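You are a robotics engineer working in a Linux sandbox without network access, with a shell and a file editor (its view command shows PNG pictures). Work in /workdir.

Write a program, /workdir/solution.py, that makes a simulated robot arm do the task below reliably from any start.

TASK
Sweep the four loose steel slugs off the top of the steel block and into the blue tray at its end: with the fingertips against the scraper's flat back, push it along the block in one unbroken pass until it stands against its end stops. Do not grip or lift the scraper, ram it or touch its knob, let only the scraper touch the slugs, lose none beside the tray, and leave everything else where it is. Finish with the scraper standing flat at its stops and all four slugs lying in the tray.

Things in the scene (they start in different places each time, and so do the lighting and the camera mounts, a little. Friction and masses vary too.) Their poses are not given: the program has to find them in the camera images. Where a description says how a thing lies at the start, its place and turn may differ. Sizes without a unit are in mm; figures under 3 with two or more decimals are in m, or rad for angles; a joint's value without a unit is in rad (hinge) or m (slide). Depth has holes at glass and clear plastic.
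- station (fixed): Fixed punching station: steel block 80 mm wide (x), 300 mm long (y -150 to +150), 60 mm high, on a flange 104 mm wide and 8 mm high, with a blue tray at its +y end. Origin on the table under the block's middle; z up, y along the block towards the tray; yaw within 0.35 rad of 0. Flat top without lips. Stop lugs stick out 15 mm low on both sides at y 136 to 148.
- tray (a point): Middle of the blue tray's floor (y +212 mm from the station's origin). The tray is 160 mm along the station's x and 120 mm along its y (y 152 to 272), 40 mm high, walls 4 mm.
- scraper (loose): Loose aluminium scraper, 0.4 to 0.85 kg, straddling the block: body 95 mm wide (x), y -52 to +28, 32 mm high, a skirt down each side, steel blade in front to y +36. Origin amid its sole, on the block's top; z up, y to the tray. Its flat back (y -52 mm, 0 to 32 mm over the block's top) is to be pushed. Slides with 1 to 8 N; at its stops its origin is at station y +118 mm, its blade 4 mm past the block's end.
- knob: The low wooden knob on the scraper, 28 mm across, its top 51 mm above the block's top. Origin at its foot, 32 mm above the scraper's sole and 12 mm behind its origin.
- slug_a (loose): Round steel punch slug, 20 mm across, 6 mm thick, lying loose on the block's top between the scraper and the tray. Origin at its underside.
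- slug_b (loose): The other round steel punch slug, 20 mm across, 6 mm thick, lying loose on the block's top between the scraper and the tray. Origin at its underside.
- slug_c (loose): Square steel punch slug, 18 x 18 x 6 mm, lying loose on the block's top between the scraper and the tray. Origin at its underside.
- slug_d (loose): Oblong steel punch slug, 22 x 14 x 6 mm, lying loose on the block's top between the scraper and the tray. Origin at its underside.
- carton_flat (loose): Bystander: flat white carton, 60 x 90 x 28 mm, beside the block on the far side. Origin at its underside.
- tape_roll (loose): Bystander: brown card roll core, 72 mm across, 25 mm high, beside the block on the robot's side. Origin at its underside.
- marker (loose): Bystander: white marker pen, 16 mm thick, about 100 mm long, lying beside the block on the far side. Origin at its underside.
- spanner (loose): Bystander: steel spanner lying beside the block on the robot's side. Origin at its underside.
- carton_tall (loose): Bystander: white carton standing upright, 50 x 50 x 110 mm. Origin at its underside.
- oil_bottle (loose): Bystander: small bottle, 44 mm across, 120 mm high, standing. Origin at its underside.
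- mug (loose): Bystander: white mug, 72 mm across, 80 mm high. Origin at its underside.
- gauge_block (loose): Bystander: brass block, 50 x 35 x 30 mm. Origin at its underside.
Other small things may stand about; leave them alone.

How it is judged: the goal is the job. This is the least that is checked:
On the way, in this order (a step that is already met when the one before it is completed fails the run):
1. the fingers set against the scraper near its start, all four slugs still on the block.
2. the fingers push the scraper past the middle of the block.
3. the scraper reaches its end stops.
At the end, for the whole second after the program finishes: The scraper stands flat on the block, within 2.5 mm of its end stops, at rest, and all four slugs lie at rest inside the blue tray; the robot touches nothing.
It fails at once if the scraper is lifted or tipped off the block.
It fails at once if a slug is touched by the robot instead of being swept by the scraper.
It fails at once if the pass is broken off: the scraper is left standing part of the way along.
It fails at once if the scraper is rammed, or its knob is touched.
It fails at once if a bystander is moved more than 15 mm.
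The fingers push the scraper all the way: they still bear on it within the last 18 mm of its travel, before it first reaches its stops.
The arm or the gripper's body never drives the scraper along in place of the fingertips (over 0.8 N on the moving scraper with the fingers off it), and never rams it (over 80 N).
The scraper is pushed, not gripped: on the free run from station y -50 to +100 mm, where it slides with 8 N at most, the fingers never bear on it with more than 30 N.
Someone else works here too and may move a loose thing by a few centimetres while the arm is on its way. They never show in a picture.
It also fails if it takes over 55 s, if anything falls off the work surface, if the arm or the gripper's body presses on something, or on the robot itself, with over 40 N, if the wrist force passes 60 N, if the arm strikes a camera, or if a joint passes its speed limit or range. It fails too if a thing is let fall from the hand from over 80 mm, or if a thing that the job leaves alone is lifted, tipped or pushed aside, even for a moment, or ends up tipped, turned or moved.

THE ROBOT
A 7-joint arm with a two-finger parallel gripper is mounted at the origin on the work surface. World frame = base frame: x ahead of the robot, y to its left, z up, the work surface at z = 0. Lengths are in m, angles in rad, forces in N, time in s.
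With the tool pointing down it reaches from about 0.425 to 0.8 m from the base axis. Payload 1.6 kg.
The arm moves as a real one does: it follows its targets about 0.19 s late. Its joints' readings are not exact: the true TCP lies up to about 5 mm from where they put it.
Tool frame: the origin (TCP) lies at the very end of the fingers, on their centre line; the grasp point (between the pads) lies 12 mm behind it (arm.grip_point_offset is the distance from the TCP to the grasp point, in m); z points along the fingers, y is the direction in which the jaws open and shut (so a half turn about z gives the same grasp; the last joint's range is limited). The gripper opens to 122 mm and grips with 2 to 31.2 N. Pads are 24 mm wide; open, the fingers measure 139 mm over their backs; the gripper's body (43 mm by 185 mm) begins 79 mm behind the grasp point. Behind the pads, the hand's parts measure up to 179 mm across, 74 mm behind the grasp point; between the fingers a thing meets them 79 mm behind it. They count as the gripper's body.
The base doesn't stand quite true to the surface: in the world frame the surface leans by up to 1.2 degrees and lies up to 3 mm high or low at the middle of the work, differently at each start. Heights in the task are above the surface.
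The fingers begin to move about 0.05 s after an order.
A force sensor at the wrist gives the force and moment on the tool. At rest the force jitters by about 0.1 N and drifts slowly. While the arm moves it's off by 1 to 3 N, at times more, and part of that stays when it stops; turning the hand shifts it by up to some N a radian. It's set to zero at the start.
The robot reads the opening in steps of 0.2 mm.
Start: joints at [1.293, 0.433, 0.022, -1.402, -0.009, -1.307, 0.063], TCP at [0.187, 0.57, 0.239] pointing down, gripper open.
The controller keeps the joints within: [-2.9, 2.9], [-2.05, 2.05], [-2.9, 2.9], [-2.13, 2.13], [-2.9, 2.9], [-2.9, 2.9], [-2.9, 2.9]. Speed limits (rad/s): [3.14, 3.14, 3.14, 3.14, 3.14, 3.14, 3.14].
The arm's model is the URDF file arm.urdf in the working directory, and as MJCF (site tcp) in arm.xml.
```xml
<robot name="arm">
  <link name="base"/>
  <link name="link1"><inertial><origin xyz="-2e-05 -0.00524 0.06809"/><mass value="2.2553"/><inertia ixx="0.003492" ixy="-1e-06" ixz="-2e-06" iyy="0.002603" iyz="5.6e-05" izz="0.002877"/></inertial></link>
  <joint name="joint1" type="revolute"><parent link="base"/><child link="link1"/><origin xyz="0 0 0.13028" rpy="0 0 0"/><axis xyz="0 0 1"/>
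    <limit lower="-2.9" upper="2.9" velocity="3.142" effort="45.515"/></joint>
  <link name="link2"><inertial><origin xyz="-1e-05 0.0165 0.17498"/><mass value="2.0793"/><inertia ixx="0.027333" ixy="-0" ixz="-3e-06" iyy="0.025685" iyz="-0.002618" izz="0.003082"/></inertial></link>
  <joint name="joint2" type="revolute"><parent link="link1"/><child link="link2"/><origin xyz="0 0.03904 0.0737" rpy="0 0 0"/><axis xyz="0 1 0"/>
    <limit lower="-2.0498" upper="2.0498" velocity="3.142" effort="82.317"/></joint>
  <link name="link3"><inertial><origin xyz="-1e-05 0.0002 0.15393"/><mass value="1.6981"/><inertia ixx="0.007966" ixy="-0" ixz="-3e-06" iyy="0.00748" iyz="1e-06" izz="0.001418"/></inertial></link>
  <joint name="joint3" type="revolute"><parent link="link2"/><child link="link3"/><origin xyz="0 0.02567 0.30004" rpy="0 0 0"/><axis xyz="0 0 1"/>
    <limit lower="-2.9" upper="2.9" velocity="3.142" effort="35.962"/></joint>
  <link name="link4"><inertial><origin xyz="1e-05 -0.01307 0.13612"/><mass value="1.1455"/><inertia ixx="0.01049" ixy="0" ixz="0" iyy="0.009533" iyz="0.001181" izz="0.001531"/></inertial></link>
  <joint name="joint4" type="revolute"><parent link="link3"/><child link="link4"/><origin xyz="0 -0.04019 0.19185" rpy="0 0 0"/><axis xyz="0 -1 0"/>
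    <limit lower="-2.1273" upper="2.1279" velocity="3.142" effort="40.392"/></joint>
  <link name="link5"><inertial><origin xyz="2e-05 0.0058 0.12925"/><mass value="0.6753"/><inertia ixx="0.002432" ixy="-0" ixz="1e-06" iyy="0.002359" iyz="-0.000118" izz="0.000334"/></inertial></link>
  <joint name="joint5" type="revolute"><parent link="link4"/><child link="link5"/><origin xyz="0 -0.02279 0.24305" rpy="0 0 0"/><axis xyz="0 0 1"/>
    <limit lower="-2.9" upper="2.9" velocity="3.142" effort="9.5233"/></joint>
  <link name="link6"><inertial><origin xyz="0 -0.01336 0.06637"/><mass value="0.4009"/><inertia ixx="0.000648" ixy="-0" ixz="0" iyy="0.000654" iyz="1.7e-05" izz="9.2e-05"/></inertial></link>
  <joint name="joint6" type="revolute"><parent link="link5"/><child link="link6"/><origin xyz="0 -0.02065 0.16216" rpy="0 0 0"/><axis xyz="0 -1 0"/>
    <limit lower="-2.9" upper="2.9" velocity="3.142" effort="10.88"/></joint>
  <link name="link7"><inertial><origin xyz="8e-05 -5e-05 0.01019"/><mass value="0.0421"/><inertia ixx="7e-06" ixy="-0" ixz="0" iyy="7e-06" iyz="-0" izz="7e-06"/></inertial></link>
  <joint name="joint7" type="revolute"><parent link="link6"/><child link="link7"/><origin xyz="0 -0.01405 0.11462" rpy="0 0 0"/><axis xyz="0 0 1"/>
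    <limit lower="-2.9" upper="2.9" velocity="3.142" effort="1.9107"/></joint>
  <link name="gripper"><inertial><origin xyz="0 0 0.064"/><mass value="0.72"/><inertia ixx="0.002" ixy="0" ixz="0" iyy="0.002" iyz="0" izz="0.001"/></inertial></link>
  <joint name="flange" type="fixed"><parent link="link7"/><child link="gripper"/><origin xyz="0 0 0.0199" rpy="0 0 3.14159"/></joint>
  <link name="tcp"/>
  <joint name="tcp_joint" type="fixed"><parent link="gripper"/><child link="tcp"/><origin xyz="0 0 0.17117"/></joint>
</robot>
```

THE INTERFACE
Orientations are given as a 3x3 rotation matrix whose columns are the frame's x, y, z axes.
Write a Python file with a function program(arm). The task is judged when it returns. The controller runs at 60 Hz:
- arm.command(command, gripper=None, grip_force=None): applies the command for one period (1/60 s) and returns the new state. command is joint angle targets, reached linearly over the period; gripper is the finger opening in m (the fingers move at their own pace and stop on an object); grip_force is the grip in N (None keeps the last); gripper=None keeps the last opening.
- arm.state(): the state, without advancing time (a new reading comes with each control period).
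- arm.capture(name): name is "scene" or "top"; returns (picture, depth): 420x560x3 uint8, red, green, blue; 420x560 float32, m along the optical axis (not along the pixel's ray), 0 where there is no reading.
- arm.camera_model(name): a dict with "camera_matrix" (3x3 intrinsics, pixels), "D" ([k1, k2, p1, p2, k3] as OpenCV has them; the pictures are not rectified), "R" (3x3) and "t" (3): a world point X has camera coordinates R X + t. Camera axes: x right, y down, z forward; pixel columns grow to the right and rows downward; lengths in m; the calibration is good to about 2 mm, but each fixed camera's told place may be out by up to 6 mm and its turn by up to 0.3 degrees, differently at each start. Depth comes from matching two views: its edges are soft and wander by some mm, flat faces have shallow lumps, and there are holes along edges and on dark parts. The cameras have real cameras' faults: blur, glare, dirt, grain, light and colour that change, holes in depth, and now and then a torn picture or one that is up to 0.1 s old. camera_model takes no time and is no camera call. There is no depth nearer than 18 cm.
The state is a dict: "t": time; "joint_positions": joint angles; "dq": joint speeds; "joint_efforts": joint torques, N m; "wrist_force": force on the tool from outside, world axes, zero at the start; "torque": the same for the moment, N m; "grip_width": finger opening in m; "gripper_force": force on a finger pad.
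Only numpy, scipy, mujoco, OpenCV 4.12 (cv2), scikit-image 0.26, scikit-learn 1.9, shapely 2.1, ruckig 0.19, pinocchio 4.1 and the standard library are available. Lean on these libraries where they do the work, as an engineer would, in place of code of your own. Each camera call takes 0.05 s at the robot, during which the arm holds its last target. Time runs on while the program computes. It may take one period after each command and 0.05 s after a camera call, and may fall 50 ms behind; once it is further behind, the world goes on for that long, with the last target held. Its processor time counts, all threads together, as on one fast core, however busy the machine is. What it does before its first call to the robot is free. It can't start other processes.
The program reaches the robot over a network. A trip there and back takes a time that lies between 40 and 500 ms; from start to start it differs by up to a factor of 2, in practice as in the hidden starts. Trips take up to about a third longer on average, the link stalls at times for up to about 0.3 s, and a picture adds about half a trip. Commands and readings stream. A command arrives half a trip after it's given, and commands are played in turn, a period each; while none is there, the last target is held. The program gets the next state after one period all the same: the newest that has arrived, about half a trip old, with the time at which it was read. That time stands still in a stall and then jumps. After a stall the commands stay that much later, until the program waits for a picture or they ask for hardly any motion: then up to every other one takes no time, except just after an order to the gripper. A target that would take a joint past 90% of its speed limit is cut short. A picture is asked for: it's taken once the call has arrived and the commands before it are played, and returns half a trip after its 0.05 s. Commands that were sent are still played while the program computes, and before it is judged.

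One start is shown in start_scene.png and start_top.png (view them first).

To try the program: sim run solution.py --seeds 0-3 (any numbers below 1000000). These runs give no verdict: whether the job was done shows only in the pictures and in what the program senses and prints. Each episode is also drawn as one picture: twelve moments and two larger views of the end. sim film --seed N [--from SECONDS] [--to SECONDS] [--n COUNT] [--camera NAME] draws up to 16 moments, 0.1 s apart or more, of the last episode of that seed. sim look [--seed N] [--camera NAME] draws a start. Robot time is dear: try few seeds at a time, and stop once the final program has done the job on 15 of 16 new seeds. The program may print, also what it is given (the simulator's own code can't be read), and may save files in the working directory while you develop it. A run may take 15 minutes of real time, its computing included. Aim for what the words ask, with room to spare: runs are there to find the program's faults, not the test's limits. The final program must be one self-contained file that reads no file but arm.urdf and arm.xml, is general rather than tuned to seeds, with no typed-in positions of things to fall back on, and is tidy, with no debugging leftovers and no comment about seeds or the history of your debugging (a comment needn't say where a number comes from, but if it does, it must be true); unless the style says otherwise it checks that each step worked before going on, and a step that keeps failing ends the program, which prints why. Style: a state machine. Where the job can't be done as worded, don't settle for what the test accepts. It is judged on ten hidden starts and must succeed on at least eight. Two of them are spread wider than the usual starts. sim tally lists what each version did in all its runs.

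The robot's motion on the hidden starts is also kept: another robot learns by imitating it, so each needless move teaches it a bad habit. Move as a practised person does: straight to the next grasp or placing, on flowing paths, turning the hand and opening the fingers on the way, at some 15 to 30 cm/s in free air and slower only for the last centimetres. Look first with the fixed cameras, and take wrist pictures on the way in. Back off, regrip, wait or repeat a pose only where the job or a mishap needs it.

View /workdir/start_scene.png

View /workdir/start_top.png

```bash
cd /workdir; ls -la; cat arm.xml; sim --help; sim run --help; sim look --help; sim film --help; nproc
```

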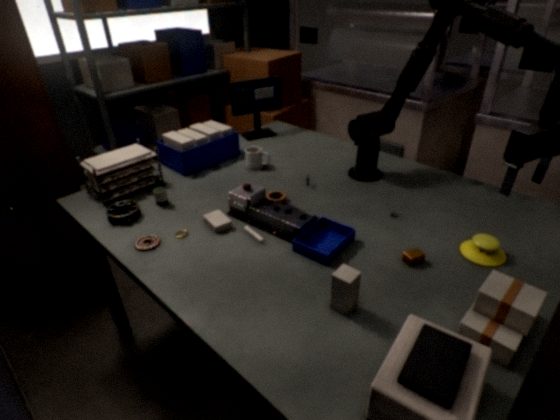

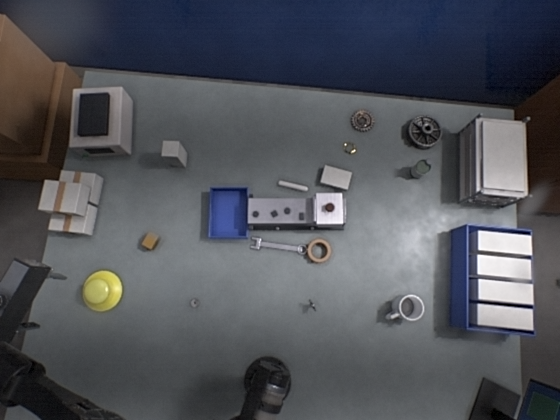

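```text
total 588
drwxr-xr-x  3 agent agent   4096 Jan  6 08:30 .
drwxr-xr-x 23 root  root    4096 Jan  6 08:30 ..
-rw-r--r--  1 agent agent   3451 Jan  1  1970 arm.urdf
-rw-r--r--  1 agent agent   2393 Jan  1  1970 arm.xml
drwxr-xr-x  2 agent agent   4096 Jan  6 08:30 pics
-rw-r--r--  1 agent agent 310507 Jan  1  1970 start_scene.png
-rw-r--r--  1 agent agent 268921 Jan  1  1970 start_top.png
<mujoco model="arm">
  <compiler angle="radian" eulerseq="XYZ"/>
  <worldbody>
    <body name="link1" pos="0 0 0.13028" euler="0 0 0">
      <joint name="joint1" axis="0 0 1" range="-2.9 2.9" armature="0.234"/>
      <inertial pos="-2e-05 -0.00524 0.06809" mass="2.2553" fullinertia="0.003492 0.002603 0.002877 -1e-06 -2e-06 5.6e-05"/>
      <body name="link2" pos="0 0.03904 0.0737" euler="0 0 0">
        <joint name="joint2" axis="0 1 0" range="-2.0498 2.0498" armature="0.406"/>
        <inertial pos="-1e-05 0.0165 0.17498" mass="2.0793" fullinertia="0.027333 0.025685 0.003082 -0 -3e-06 -0.002618"/>
        <body name="link3" pos="0 0.02567 0.30004" euler="0 0 0">
          <joint name="joint3" axis="0 0 1" range="-2.9 2.9" armature="0.0949"/>
          <inertial pos="-1e-05 0.0002 0.15393" mass="1.6981" fullinertia="0.007966 0.00748 0.001418 -0 -3e-06 1e-06"/>
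          <body name="link4" pos="0 -0.04019 0.19185" euler="0 0 0">
            <joint name="joint4" axis="0 -1 0" range="-2.1273 2.1279" armature="0.101"/>
            <inertial pos="1e-05 -0.01307 0.13612" mass="1.1455" fullinertia="0.01049 0.009533 0.001531 0 0 0.001181"/>
            <body name="link5" pos="0 -0.02279 0.24305" euler="0 0 0">
              <joint name="joint5" axis="0 0 1" range="-2.9 2.9" armature="0.0191"/>
              <inertial pos="2e-05 0.0058 0.12925" mass="0.6753" fullinertia="0.002432 0.002359 0.000334 -0 1e-06 -0.000118"/>
              <body name="link6" pos="0 -0.02065 0.16216" euler="0 0 0">
                <joint name="joint6" axis="0 -1 0" range="-2.9 2.9" armature="0.0193"/>
                <inertial pos="0 -0.01336 0.06637" mass="0.4009" fullinertia="0.000648 0.000654 9.2e-05 -0 0 1.7e-05"/>
                <body name="link7" pos="0 -0.01405 0.11462" euler="0 0 0">
                  <joint name="joint7" axis="0 0 1" range="-2.9 2.9" armature="0.00217"/>
                  <inertial pos="8e-05 -5e-05 0.01019" mass="0.0421" fullinertia="7e-06 7e-06 7e-06 -0 0 -0"/>
                  <body name="gripper" pos="0 0 0.0199" euler="0 0 3.14159">
                    <inertial pos="0 0 0.064" mass="0.72" diaginertia="0.002 0.002 0.001"/>
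                    <site name="tcp" pos="0 0 0.17117"/>
                  </body>
                </body>
              </body>
            </body>
          </body>
        </body>
      </body>
    </body>
  </worldbody>
</mujoco>usage: sim [-h] {run,look,film,tally} ...

positional arguments:
  {run,look,film,tally}

options:
  -h, --help            show this help message and exit
usage: sim run [-h] [--seeds SEEDS] [--film] program

positional arguments:
  program

options:
  -h, --help     show this help message and exit
  --seeds SEEDS
  --film
usage: sim look [-h] [--seed SEED] [--camera CAMERA]

options:
  -h, --help       show this help message and exit
  --seed SEED
  --camera CAMERA
usage: sim film [-h] [--seed SEED] [--from START] [--to STOP] [--n N]
                [--camera CAMERA]

options:
  -h, --help       show this help message and exit
  --seed SEED
  --from START
  --to STOP
  --n N
  --camera CAMERA
4
```

```bash
cd /workdir; mkdir -p dev data; cat > dev/grab.py <<'E'
import numpy as np, pickle, time, os
def program(arm):
    s=arm.state(); print(s)
    out={'state':s,'shots':[]}
    for n in ['top','scene','top','scene','top']:
        t0=arm.state()['t']
        p,d=arm.capture(n)
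        out['shots'].append((n,p,d))
        print(n,t0,arm.state()['t'])
    out['cam']={n:arm.camera_model(n) for n in ['top','scene']}
    print(out['cam'])
    print([a for a in dir(arm) if not a.startswith('_')])
    k=len(os.listdir('/workdir/data'))
    pickle.dump(out,open('/workdir/data/g%d_%d.pkl'%(k,int(time.time()*1000)%100000),'wb'))
E
sim run dev/grab.py --seeds 0-2; ls data pics; sim look --seed 3; sim tally
```

```text
seed 0: ran (2.49 s)
  peaks (forces smoothed over 0.04 s; joint_speed as a share of its limit): {'wrist_N': 2.35, 'joint_speed': 0.02}
  printed:
    {'t': 0.0, 'joint_positions': array([ 1.29582492,  0.44308088,  0.02602726, -1.41056442, -0.00340947,
           -1.30362084,  0.06409761]), 'dq': array([ 0.00243853, -0.02164835, -0.00264899,  0.01818178, -0.00655926,
            0.00883041, -0.0021744 ]), 'joint_efforts': array([-6.77112305e-02, -1.75469451e+01, -1.09118259e+00,  7.84415574e+00,
           -3.76202592e-01, -4.33359255e-02,  1.70620055e-02]), 'wrist_force': array([0., 0., 0.]), 'torque': array([-0.00229625, -0.0014853 , -0.00345393]), 'gripper_force': 0.0, 'grip_width': 0.121828}
    top 0.0 0.175
    scene 0.175 0.4167
    top 0.4167 0.65
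    scene 0.65 0.8917
    top 0.8917 1.1333
    {'top': {'camera_matrix': array([[384.80166667,   0.        , 279.5       ],
           [  0.        , 384.80166667, 209.5       ],
           [  0.        ,   0.        ,   1.        ]]), 'D': array([-0.05,  0.06,  0.  ,  0.  ,  0.  ]), 'R': array([[ 0.02233311, -0.99972243, -0.00750354],
           [-0.9777787 , -0.0202768 , -0.20865682],
           [ 0.20844676,  0.01199676, -0.97796014]]), 't': array([-0.01687075,  0.52117518,  1.1310439 ])}, 'scene': {'camera_matrix': array([[376.075,   0.   , 280.375],
           [  0.   , 375.9  , 209.85 ],
           [  0.   ,   0.   ,   1.   ]]), 'D': array([-0.028 ,  0.0185,  0.    ,  0.    ,  0.    ]), 'R': array([[-0.70889378,  0.70513138,  0.01610415],
           [ 0.3655114 ,  0.38679753, -0.84663398],
           [-0.60321723, -0.59428731, -0.53193192]]), 't': array([ 0.36523691, -0.11804428,  1.52002858])}}
    ['PlanningError', 'camera_model', 'capture', 'command', 'grip_point_offset', 'state']
seed 1: ran (2.28 s)
  peaks (forces smoothed over 0.04 s; joint_speed as a share of its limit): {'wrist_N': 2.37, 'joint_speed': 0.02}
  printed:
    {'t': 0.0, 'joint_positions': array([ 1.29646375,  0.44303646,  0.02581971, -1.41045525, -0.0054974 ,
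           -1.30443513,  0.06386218]), 'dq': array([-0.00574791, -0.01910654,  0.00257652,  0.0306667 , -0.00773227,
           -0.02976901,  0.01134589]), 'joint_efforts': array([-5.35018980e-01, -1.72226533e+01, -1.08985076e+00,  7.87341165e+00,
           -3.67371313e-01, -1.03269930e-02,  1.67765108e-02]), 'wrist_force': array([0., 0., 0.]), 'torque': array([ 0.00340837, -0.0077982 ,  0.00230718]), 'gripper_force': 0.0, 'grip_width': 0.121828}
    top 0.0 0.1417
    scene 0.1417 0.3417
    top 0.3417 0.5333
    scene 0.5333 0.7333
    top 0.7333 0.925
    {'top': {'camera_matrix': array([[384.80166667,   0.        , 279.5       ],
           [  0.        , 384.80166667, 209.5       ],
           [  0.        ,   0.        ,   1.        ]]), 'D': array([-0.05,  0.06,  0.  ,  0.  ,  0.  ]), 'R': array([[-0.11656873, -0.9931812 ,  0.00168317],
           [-0.97309593,  0.1138719 , -0.20029353],
           [ 0.1987361 , -0.02498584, -0.97973449]]), 't': array([0.04766589, 0.52318076, 1.11563111])}, 'scene': {'camera_matrix': array([[376.075,   0.   , 280.375],
           [  0.   , 375.9  , 209.85 ],
           [  0.   ,   0.   ,   1.   ]]), 'D': array([-0.028 ,  0.0185,  0.    ,  0.    ,  0.    ]), 'R': array([[-0.72921699,  0.68424676, -0.00699624],
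           [ 0.36447552,  0.37973589, -0.85026951],
           [-0.57913744, -0.62258093, -0.52630106]]), 't': array([ 0.39705186, -0.13754311,  1.5101447 ])}}
    ['PlanningError', 'camera_model', 'capture', 'command', 'grip_point_offset', 'state']
seed 2: ran (2.55 s)
  peaks (forces smoothed over 0.04 s; joint_speed as a share of its limit): {'wrist_N': 0.13, 'joint_speed': 0.0}
  printed:
    {'t': 0.0, 'joint_positions': array([ 1.29044102,  0.43317606,  0.02580068, -1.40946431, -0.00390021,
           -1.3042567 ,  0.06435317]), 'dq': array([ 7.17322032e-04, -1.52597993e-03,  7.70367827e-04, -1.91222674e-03,
            2.98834955e-05,  5.30800596e-03,  4.17316133e-03]), 'joint_efforts': array([-4.26207636e-03, -2.59917609e+01, -1.11447610e+00,  7.77478129e+00,
           -3.75147048e-01, -2.72023998e-01,  1.34479203e-03]), 'wrist_force': array([0., 0., 0.]), 'torque': array([ 0.00085839,  0.00447826, -0.00243903]), 'gripper_force': 0.0, 'grip_width': 0.121828}
    top 0.0 0.1833
    scene 0.1833 0.4333
    top 0.4333 0.6833
    scene 0.6833 0.9333
    top 0.9333 1.1833
    {'top': {'camera_matrix': array([[384.80166667,   0.        , 279.5       ],
           [  0.        , 384.80166667, 209.5       ],
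           [  0.        ,   0.        ,   1.        ]]), 'D': array([-0.05,  0.06,  0.  ,  0.  ,  0.  ]), 'R': array([[ 0.14233299, -0.98972492, -0.01363483],
           [-0.96656543, -0.13600773, -0.21737794],
           [ 0.21328992,  0.04411901, -0.97599228]]), 't': array([-0.05227909,  0.51306053,  1.10928879])}, 'scene': {'camera_matrix': array([[376.075,   0.   , 280.375],
           [  0.   , 375.9  , 209.85 ],
           [  0.   ,   0.   ,   1.   ]]), 'D': array([-0.028 ,  0.0185,  0.    ,  0.    ,  0.    ]), 'R': array([[-0.73664035,  0.67586148,  0.02392185],
           [ 0.34276608,  0.40361544, -0.84829594],
           [-0.58298577, -0.61668942, -0.52898181]]), 't': array([ 0.37518106, -0.10356104,  1.50420618])}}
    ['PlanningError', 'camera_model', 'capture', 'command', 'grip_point_offset', 'state']
3 run
data:
g0_25493.pkl
g1_26398.pkl
g2_27405.pkl

pics:
picture: /workdir/pics/look_1.png
version 1, dev/grab.py: 3 runs, on seeds 0-2; peak wrist force 2 N, highest fall 0 mm, largest shift of a thing to be left alone 0 mm
The program as it stands hasn't run.
```

```bash
cd /workdir; cat > dev/view.py <<'E'
import pickle,glob,cv2,numpy as np,sys
def ortho(p,d,cam,z,x0=.3,x1=.9,y0=-.35,y1=.35,res=.001):
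    X,Y=np.meshgrid(np.arange(x1,x0,-res),np.arange(y1,y0,-res),indexing='ij')
    P=np.stack([X,Y,np.full_like(X,z)],-1).reshape(-1,3)
    uv,_=cv2.projectPoints(P,cv2.Rodrigues(cam['R'])[0],cam['t'],cam['camera_matrix'],cam['D'])
    uv=uv.reshape(X.shape+(2,)).astype(np.float32)
    return cv2.remap(p,uv,None,cv2.INTER_CUBIC),uv
def cloud(d,cam):
    u,v=np.meshgrid(np.arange(560.),np.arange(420.))
    n=cv2.undistortPoints(np.stack([u,v],-1).reshape(-1,1,2),cam['camera_matrix'],cam['D']).reshape(420,560,2)
    P=np.concatenate([n,np.ones((420,560,1))],-1)*d[...,None]
    return (P-cam['t'])@cam['R']
if __name__=='__main__':
  rows=[]
  for f in sorted(glob.glob('data/g*.pkl')):
    o=pickle.load(open(f,'rb'))
    row=[]
    for n,p,d in o['shots'][:2]:
        c=o['cam'][n]
        im,uv=ortho(p,d,c,.06,.38,.8,-.3,.3,.001)
        Z=cloud(d,c)[...,2].astype(np.float32)
        h=cv2.applyColorMap(np.clip((Z+.01)/.13*255,0,255).astype(np.uint8),cv2.COLORMAP_TURBO); h[d==0]=0
        row+=[im[...,::-1],cv2.remap(h,uv,None,cv2.INTER_NEAREST)]
    rows.append(np.hstack(row))
  cv2.imwrite('pics/v.png',np.vstack(rows))
E
python3 dev/view.py
```

View /workdir/pics/v.png

View /workdir/pics/look_1.png

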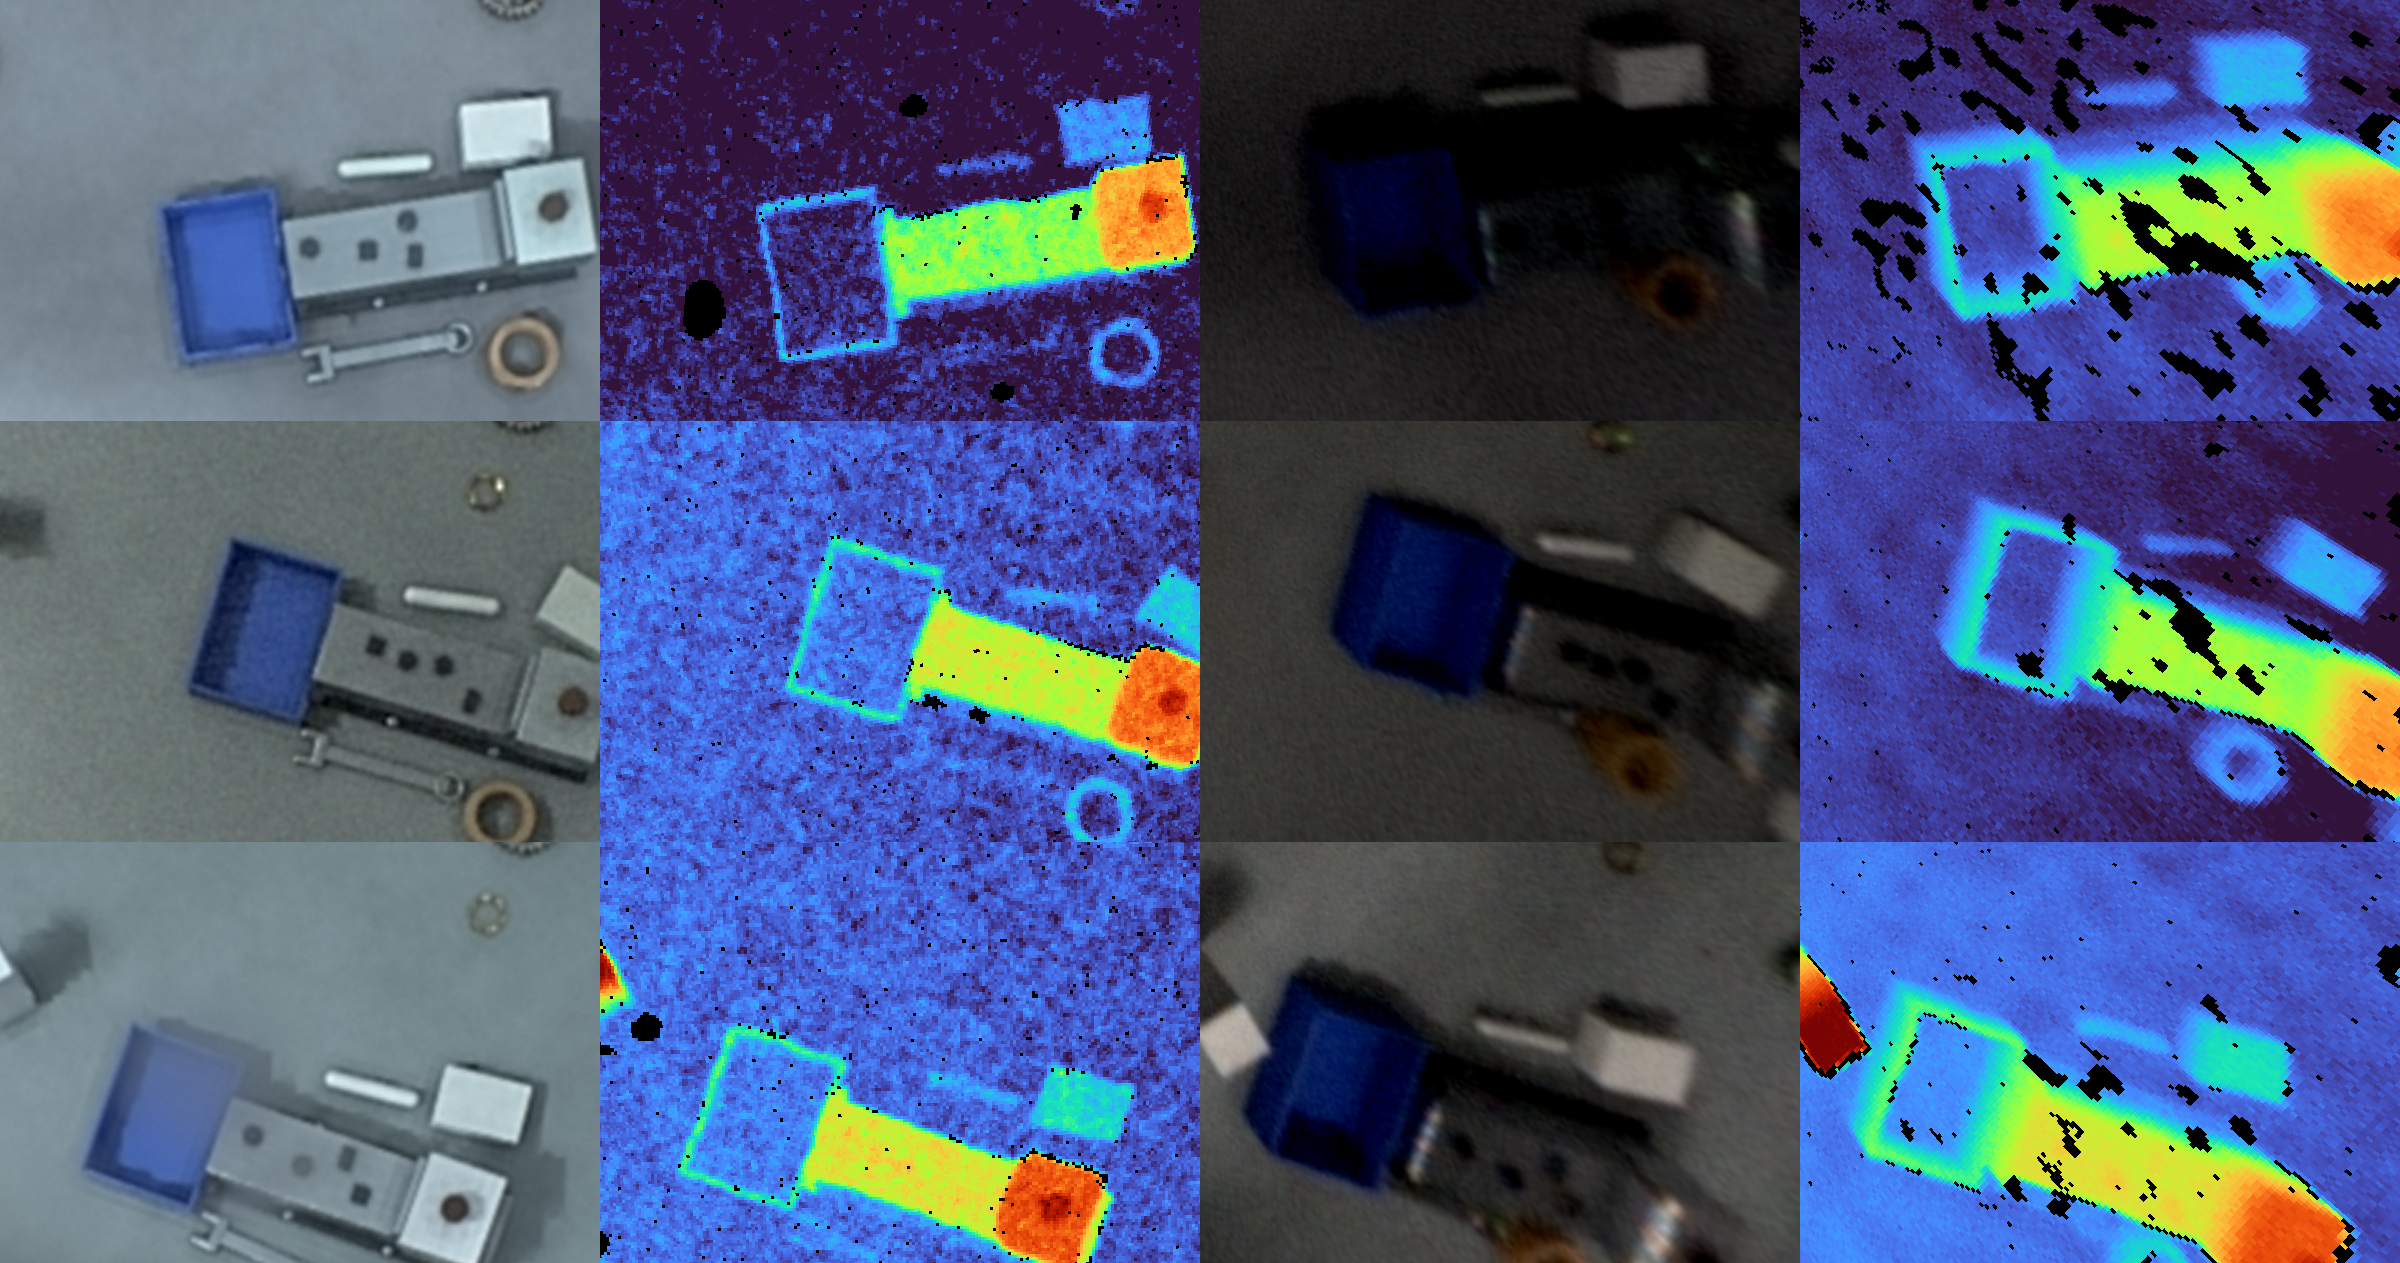

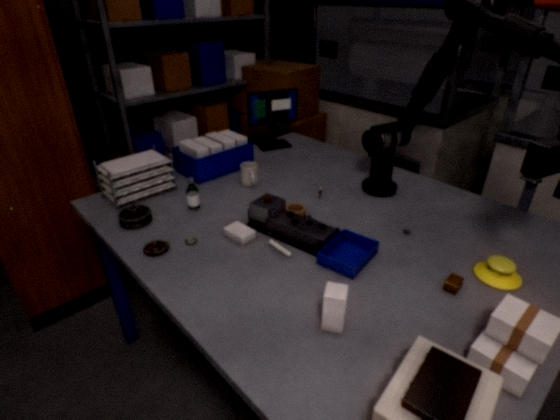

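```bash
cd /workdir; cat > dev/perc.py <<'E'
import cv2, numpy as np
from scipy.optimize import least_squares
from scipy.special import expit
import pickle,glob,time
from view import cloud
for f in sorted(glob.glob('data/g*.pkl')):
    o=pickle.load(open(f,'rb'))
    for n,p,d in o['shots']:
        c=o['cam'][n]
        P=cloud(d,c)[d>0]
        P=P[(P[:,0]>.3)&(P[:,0]<.85)&(abs(P[:,1])<.45)&(abs(P[:,2])<.04)]
        A=np.c_[P[:,0]-.58,P[:,1],np.ones(len(P))]
        k=np.ones(len(P),bool)
        for tol in [.02,.01,.007,.005,.005]:
            w=np.linalg.lstsq(A[k],P[k,2],rcond=None)[0]; r=P[:,2]-A@w; k=abs(r)<tol
        print(f,n,np.degrees(w[:2]).round(2),(w[2]*1e3).round(1),(r[k].std()*1e3).round(1),k.mean().round(2),(-c['R'].T@c['t']).round(3))
E
PYTHONPATH=dev python3 dev/perc.py
python3 - <<'E'
import cv2
a=cv2.imread('/workdir/start_scene.png')[100:220,450:560];b=cv2.imread('/workdir/start_top.png')[240:360,0:110]
import numpy as np
f=lambda x:cv2.resize(((x/255.)**.5*255).astype('uint8'),None,fx=6,fy=6,interpolation=cv2.INTER_CUBIC)
cv2.imwrite('/workdir/pics/v.png',np.hstack([f(a),f(b)]))
E
```

View /workdir/pics/v.png

```text
Traceback (most recent call last):
  File "/workdir/dev/perc.py", line 1, in <module>
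    import cv2, numpy as np
ModuleNotFoundError: No module named 'cv2'
```

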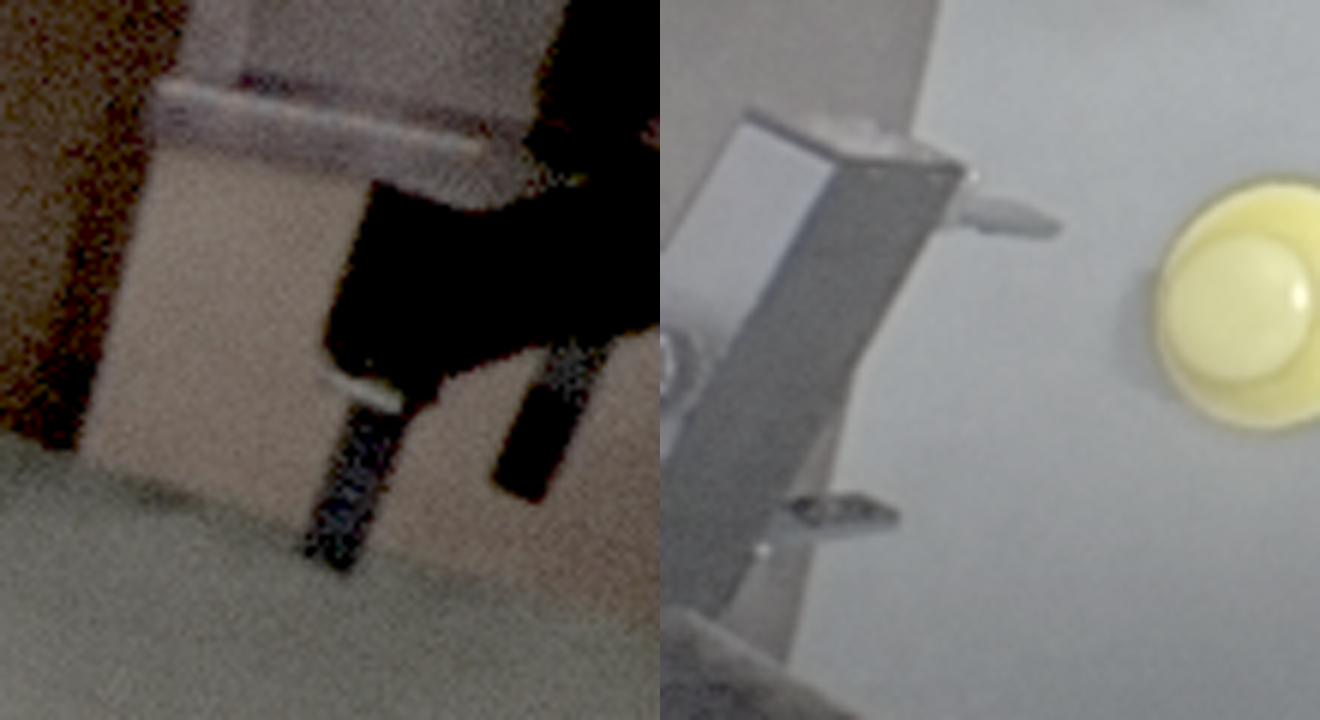

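```bash
cd /workdir; python3 dev/perc.py
```

```text
data/g0_25493.pkl top [-1.02  0.18] -9.8 2.6 0.69 [0.293 0.016 1.198]
data/g0_25493.pkl scene [-0.84  0.01] -4.4 1.8 0.86 [1.214 0.721 0.681]
data/g0_25493.pkl top [-0.96  0.19] -9.6 2.6 0.69 [0.293 0.016 1.198]
data/g0_25493.pkl scene [-0.83 -0.01] -4.3 1.8 0.87 [1.214 0.721 0.681]
data/g0_25493.pkl top [-0.99  0.18] -9.7 2.6 0.69 [0.293 0.016 1.198]
data/g1_26398.pkl top [0.18 0.89] 2.9 2.6 0.69 [ 0.267 -0.031  1.193]
data/g1_26398.pkl scene [0.07 0.97] -4.3 1.7 0.88 [1.189 0.716 0.699]
data/g1_26398.pkl top [0.23 0.86] 2.8 2.6 0.69 [ 0.267 -0.031  1.193]
data/g1_26398.pkl scene [0.1  0.98] -4.4 1.7 0.88 [1.189 0.716 0.699]
data/g1_26398.pkl top [0.19 0.84] 2.8 2.6 0.69 [ 0.267 -0.031  1.193]
data/g2_27405.pkl top [-0.22  0.6 ] 5.3 2.7 0.69 [ 0.274 -0.02   1.215]
data/g2_27405.pkl scene [-0.22  0.83] 7.1 1.7 0.89 [1.219 0.691 0.703]
data/g2_27405.pkl top [-0.19  0.61] 5.3 2.7 0.69 [ 0.274 -0.02   1.215]
data/g2_27405.pkl scene [-0.25  0.83] 7.3 1.7 0.89 [1.219 0.691 0.703]
data/g2_27405.pkl top [-0.22  0.6 ] 5.4 2.6 0.69 [ 0.274 -0.02   1.215]
```

```bash
cd /workdir; cat > dev/vision.py <<'E'
import cv2
import mujoco
import numpy as np
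from ruckig import InputParameter, Ruckig, Trajectory
from scipy.optimize import least_squares
from scipy.spatial.transform import Rotation
from scipy.special import expit

DT = 1 / 60
BLOCK_TOP = 0.060
SCRAPER_TOP = BLOCK_TOP + 0.032
KNOB_TOP = BLOCK_TOP + 0.051
SCRAPER_BACK = -0.052
STOP_Y = 0.118
WORK_MIDDLE = np.array([0.58, 0.0])

def turn_z(angle):
    return Rotation.from_euler("z", angle).as_matrix()

class Camera:
    def __init__(self, arm, name):
        self.arm, self.name = arm, name
        model = arm.camera_model(name)
        self.K, self.D, self.R, self.t = (np.asarray(model[k], float) for k in ("camera_matrix", "D", "R", "t"))
        pixels = np.stack(np.meshgrid(np.arange(560.0), np.arange(420.0)), -1).reshape(-1, 1, 2)
        flat = cv2.undistortPoints(pixels, self.K, self.D).reshape(-1, 2)
        self.rays = np.c_[flat, np.ones(len(flat))] @ self.R
        self.origin = -self.R.T @ self.t

    def look(self):
        picture, depth = self.arm.capture(self.name)
        depth = depth.ravel()
        seen = depth > 0
        return picture, self.origin + self.rays[seen] * depth[seen, None]

def fit_surface(points):
    offset = points[::7] - np.r_[WORK_MIDDLE, 0]
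    offset = offset[(np.abs(offset) < [0.27, 0.45, 0.04]).all(1)]
    design = np.c_[offset[:, :2], np.ones(len(offset))]
    inliers = np.ones(len(offset), bool)
    for tolerance in (0.02, 0.01, 0.007, 0.005, 0.005):
        plane = np.linalg.lstsq(design[inliers], offset[inliers, 2], rcond=None)[0]
        inliers = np.abs(offset[:, 2] - design @ plane) < tolerance
    normal = np.r_[-plane[:2], 1.0]
    axes = Rotation.align_vectors([normal], [[0, 0, 1]])[0].as_matrix()
    return axes, np.r_[WORK_MIDDLE, plane[2]]

def model_height(x, y, scraper_y, blur=0.0015):
    def box(half_width, y0, y1):
        return expit((half_width - np.abs(x)) / blur) * expit(np.minimum(y - y0, y1 - y) / blur)
    height = 0.003 * box(0.080, 0.152, 0.272) + 0.037 * (box(0.081, 0.151, 0.273) - box(0.075, 0.157, 0.267))
    knob = expit((0.014 - np.hypot(x, y - scraper_y + 0.012)) / blur)
    for cover, top in ((box(0.052, -0.150, 0.150), 0.008), (box(0.040, -0.150, 0.150), BLOCK_TOP),
                       (box(0.055, 0.136, 0.148), BLOCK_TOP),
                       (box(0.0475, scraper_y + SCRAPER_BACK, scraper_y + 0.032), SCRAPER_TOP), (knob, KNOB_TOP)):
        height = height + cover * (top - height)
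    return height

def to_station(points, x, y, yaw):
    return (points - [x, y, 0]) @ turn_z(yaw)

def coarse_station(points):
    cell, reach = 0.005, 0.6
    size = int(2 * reach / cell)
    points = points[(np.abs(points[:, :2]) < reach - cell).all(1)]
    index = ((points[:, :2] + reach) / cell).round().astype(int) @ [size, 1]
    count = np.bincount(index, minlength=size * size).reshape(size, size).astype(np.float32)
    total = np.bincount(index, np.clip(points[:, 2], 0, 0.12), size * size).reshape(size, size).astype(np.float32)
    heights = cv2.GaussianBlur(total, (0, 0), 0.7) / (cv2.GaussianBlur(count, (0, 0), 0.7) + 1e-3)
    gx, gy = np.meshgrid(np.arange(-36, 37) * cell, np.arange(-34, 61) * cell, indexing="ij")
    best = (-np.inf, None)
    for yaw in np.arange(-0.56, 0.57, 0.08):
        x, y = gx * np.cos(yaw) + gy * np.sin(yaw), gy * np.cos(yaw) - gx * np.sin(yaw)
        template = model_height(x, y, -0.09, 0.003).astype(np.float32)
        score = cv2.matchTemplate(heights, template, cv2.TM_CCOEFF_NORMED)
        i, j = np.unravel_index(np.argmax(score), score.shape)
        if score[i, j] > best[0]:
            best = (score[i, j], np.array([(i + 36) * cell - reach, (j + 34) * cell - reach, yaw]))
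    return best

def find_scraper(local):
    lane = local[(np.abs(local[:, 0]) < 0.034) & (local[:, 1] > -0.21) & (local[:, 1] < 0.19) & (local[:, 2] < KNOB_TOP + 0.008)]
    candidates = np.arange(-0.14, 0.135, 0.004)
    def misfit(y): return model_height(lane[:, 0], lane[:, 1], y) - lane[:, 2]
    start = min(candidates, key=lambda y: np.minimum(np.abs(misfit(y)), 0.025).sum())
    fit = least_squares(lambda p: misfit(p[0]), [start], loss="soft_l1", f_scale=0.004, x_scale=0.01)
    y = fit.x[0]
    body = np.abs(lane[:, 1] - y + 0.012) < 0.034
    return y, (np.abs(fit.fun[body]) < 0.009).sum(), body.sum()

def refine_station(points, pose, scraper_y):
    local = to_station(points, *pose)
    near = points[(np.abs(local[:, 0]) < np.where(local[:, 1] > 0.13, 0.1, 0.065)) & (np.abs(local[:, 1] - 0.05) < 0.24) & (local[:, 2] < 0.125)]
    def misfit(p, blur):
        q = to_station(near, *p[:3])
        return model_height(q[:, 0], q[:, 1], p[3], blur) - q[:, 2]
    p = np.r_[pose, scraper_y]
    for blur in (0.003, 0.0015):
        fit = least_squares(misfit, p, args=(blur,), loss="soft_l1", f_scale=0.004, x_scale=[0.01, 0.01, 0.05, 0.01], ftol=1e-4)
        p = fit.x
    return p, np.mean(np.abs(fit.fun) < 0.009)
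E
cat > dev/tv.py <<'E'
from vision import *
import pickle,glob,time
class Fake:
    def __init__(s,o): s.o=o
    def camera_model(s,n): return s.o['cam'][n]
    def capture(s,n): return s.cur
rows=[]
for f in sorted(glob.glob('data/g*.pkl')):
    o=pickle.load(open(f,'rb')); a=Fake(o)
    for k,(n,p,d) in enumerate(o['shots']):
        c=Camera(a,n); a.cur=(p,d); t0=time.process_time()
        _,P=c.look(); ax,org=fit_surface(P); L=(P-org)@ax
        sc,pose=coarse_station(L); t1=time.process_time()
        y=find_scraper(to_station(L,*pose))
        pp,q=refine_station(L,pose,y[0]); y2=find_scraper(to_station(L,*pp[:3]))
        print(f,n,round(sc,2),pose.round(3),(pp*1e3).round(1),round(q,2),y2,round(t1-t0,2),round(time.process_time()-t1,2))
        if k==0:
            row=[]
            for z in (.04,.06,.092):
                X,Y=np.meshgrid(np.arange(.1,-.1,-.001),np.arange(.3,-.2,-.001),indexing='ij')
                W=(np.stack([X,Y,X*0+z],-1).reshape(-1,3)@turn_z(pp[2]).T+[pp[0],pp[1],0])@ax.T+org
                uv=cv2.projectPoints(W,cv2.Rodrigues(c.R)[0],c.t,c.K,c.D)[0].reshape(X.shape+(2,)).astype('f4')
                im=cv2.remap(p,uv,None,cv2.INTER_CUBIC)[...,::-1].copy()
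                w,y0,y1={.04:(80,152,272),.06:(40,-150,150),.092:(47,int(pp[3]*1e3-52),int(pp[3]*1e3+28))}[z]
                cv2.rectangle(im,(300-y0,100-w),(300-y1,100+w),(0,0,255),1); row.append(im)
            rows.append(np.hstack(row))
cv2.imwrite('pics/v.png',np.vstack(rows))
E
python3 dev/tv.py
```

View /workdir/pics/v.png

```text
data/g0_25493.pkl top 0.95 [-0.01  -0.145  0.16 ] [ -14.1 -134.5  154.   -97.6] 0.83 (np.float64(-0.09653357190669613), np.int64(459), np.int64(485)) 0.36 0.95
data/g0_25493.pkl scene 0.86 [-0.015 -0.15   0.16 ] [  -6.1 -140.1  158.8  -94.3] 0.61 (np.float64(-0.0931525687969894), np.int64(157), np.int64(187)) 0.26 0.68
data/g0_25493.pkl top 0.96 [-0.01  -0.145  0.16 ] [ -14.  -134.9  151.6  -98.6] 0.85 (np.float64(-0.09735447247728266), np.int64(452), np.int64(489)) 0.27 0.93
data/g0_25493.pkl scene 0.89 [-0.015 -0.155  0.16 ] [  -6.1 -141.3  162.9  -92.1] 0.62 (np.float64(-0.09103031829590373), np.int64(153), np.int64(179)) 0.26 0.73
data/g0_25493.pkl top 0.95 [-0.01  -0.145  0.16 ] [ -13.9 -134.4  153.2  -98.8] 0.84 (np.float64(-0.09742568392892718), np.int64(468), np.int64(484)) 0.26 0.98
data/g1_26398.pkl top 0.95 [-0.04 -0.17 -0.24] [ -40.5 -165.2 -290.3  -87.8] 0.83 (np.float64(-0.08668208432105476), np.int64(521), np.int64(535)) 0.3 0.92
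data/g1_26398.pkl scene 0.89 [-0.055 -0.165 -0.32 ] [ -48.6 -165.7 -279.4  -86.1] 0.68 (np.float64(-0.08569296100434953), np.int64(127), np.int64(151)) 0.25 0.76
data/g1_26398.pkl top 0.95 [-0.04 -0.17 -0.24] [ -40.8 -165.6 -290.4  -87.5] 0.83 (np.float64(-0.08639810996363913), np.int64(505), np.int64(526)) 0.27 0.93
data/g1_26398.pkl scene 0.9 [-0.055 -0.165 -0.32 ] [ -49.5 -165.8 -283.4  -84.7] 0.68 (np.float64(-0.08438248433222764), np.int64(135), np.int64(159)) 0.3 0.73
data/g1_26398.pkl top 0.95 [-0.04 -0.17 -0.24] [ -40.6 -166.  -290.1  -87.2] 0.82 (np.float64(-0.0857690399484671), np.int64(499), np.int64(524)) 0.29 1.15
data/g2_27405.pkl top 0.97 [-0.115 -0.055 -0.32 ] [-119.5  -57.4 -339.4  -82.9] 0.87 (np.float64(-0.08179840403559338), np.int64(517), np.int64(532)) 0.31 0.94
data/g2_27405.pkl scene 0.9 [-0.13 -0.06 -0.4 ] [-120.6  -58.5 -335.9  -79.6] 0.66 (np.float64(-0.07860925450226212), np.int64(152), np.int64(173)) 0.27 0.78
data/g2_27405.pkl top 0.97 [-0.115 -0.055 -0.32 ] [-119.   -57.1 -338.3  -85.2] 0.86 (np.float64(-0.0836731893811102), np.int64(516), np.int64(534)) 0.27 1.07
data/g2_27405.pkl scene 0.89 [-0.13 -0.06 -0.4 ] [-120.3  -58.7 -334.6  -77.9] 0.66 (np.float64(-0.07718364460570423), np.int64(154), np.int64(177)) 0.24 0.76
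data/g2_27405.pkl top 0.97 [-0.12 -0.06 -0.32] [-120.   -57.4 -343.1  -83.5] 0.86 (np.float64(-0.08145149096098488), np.int64(518), np.int64(530)) 0.29 1.03
```

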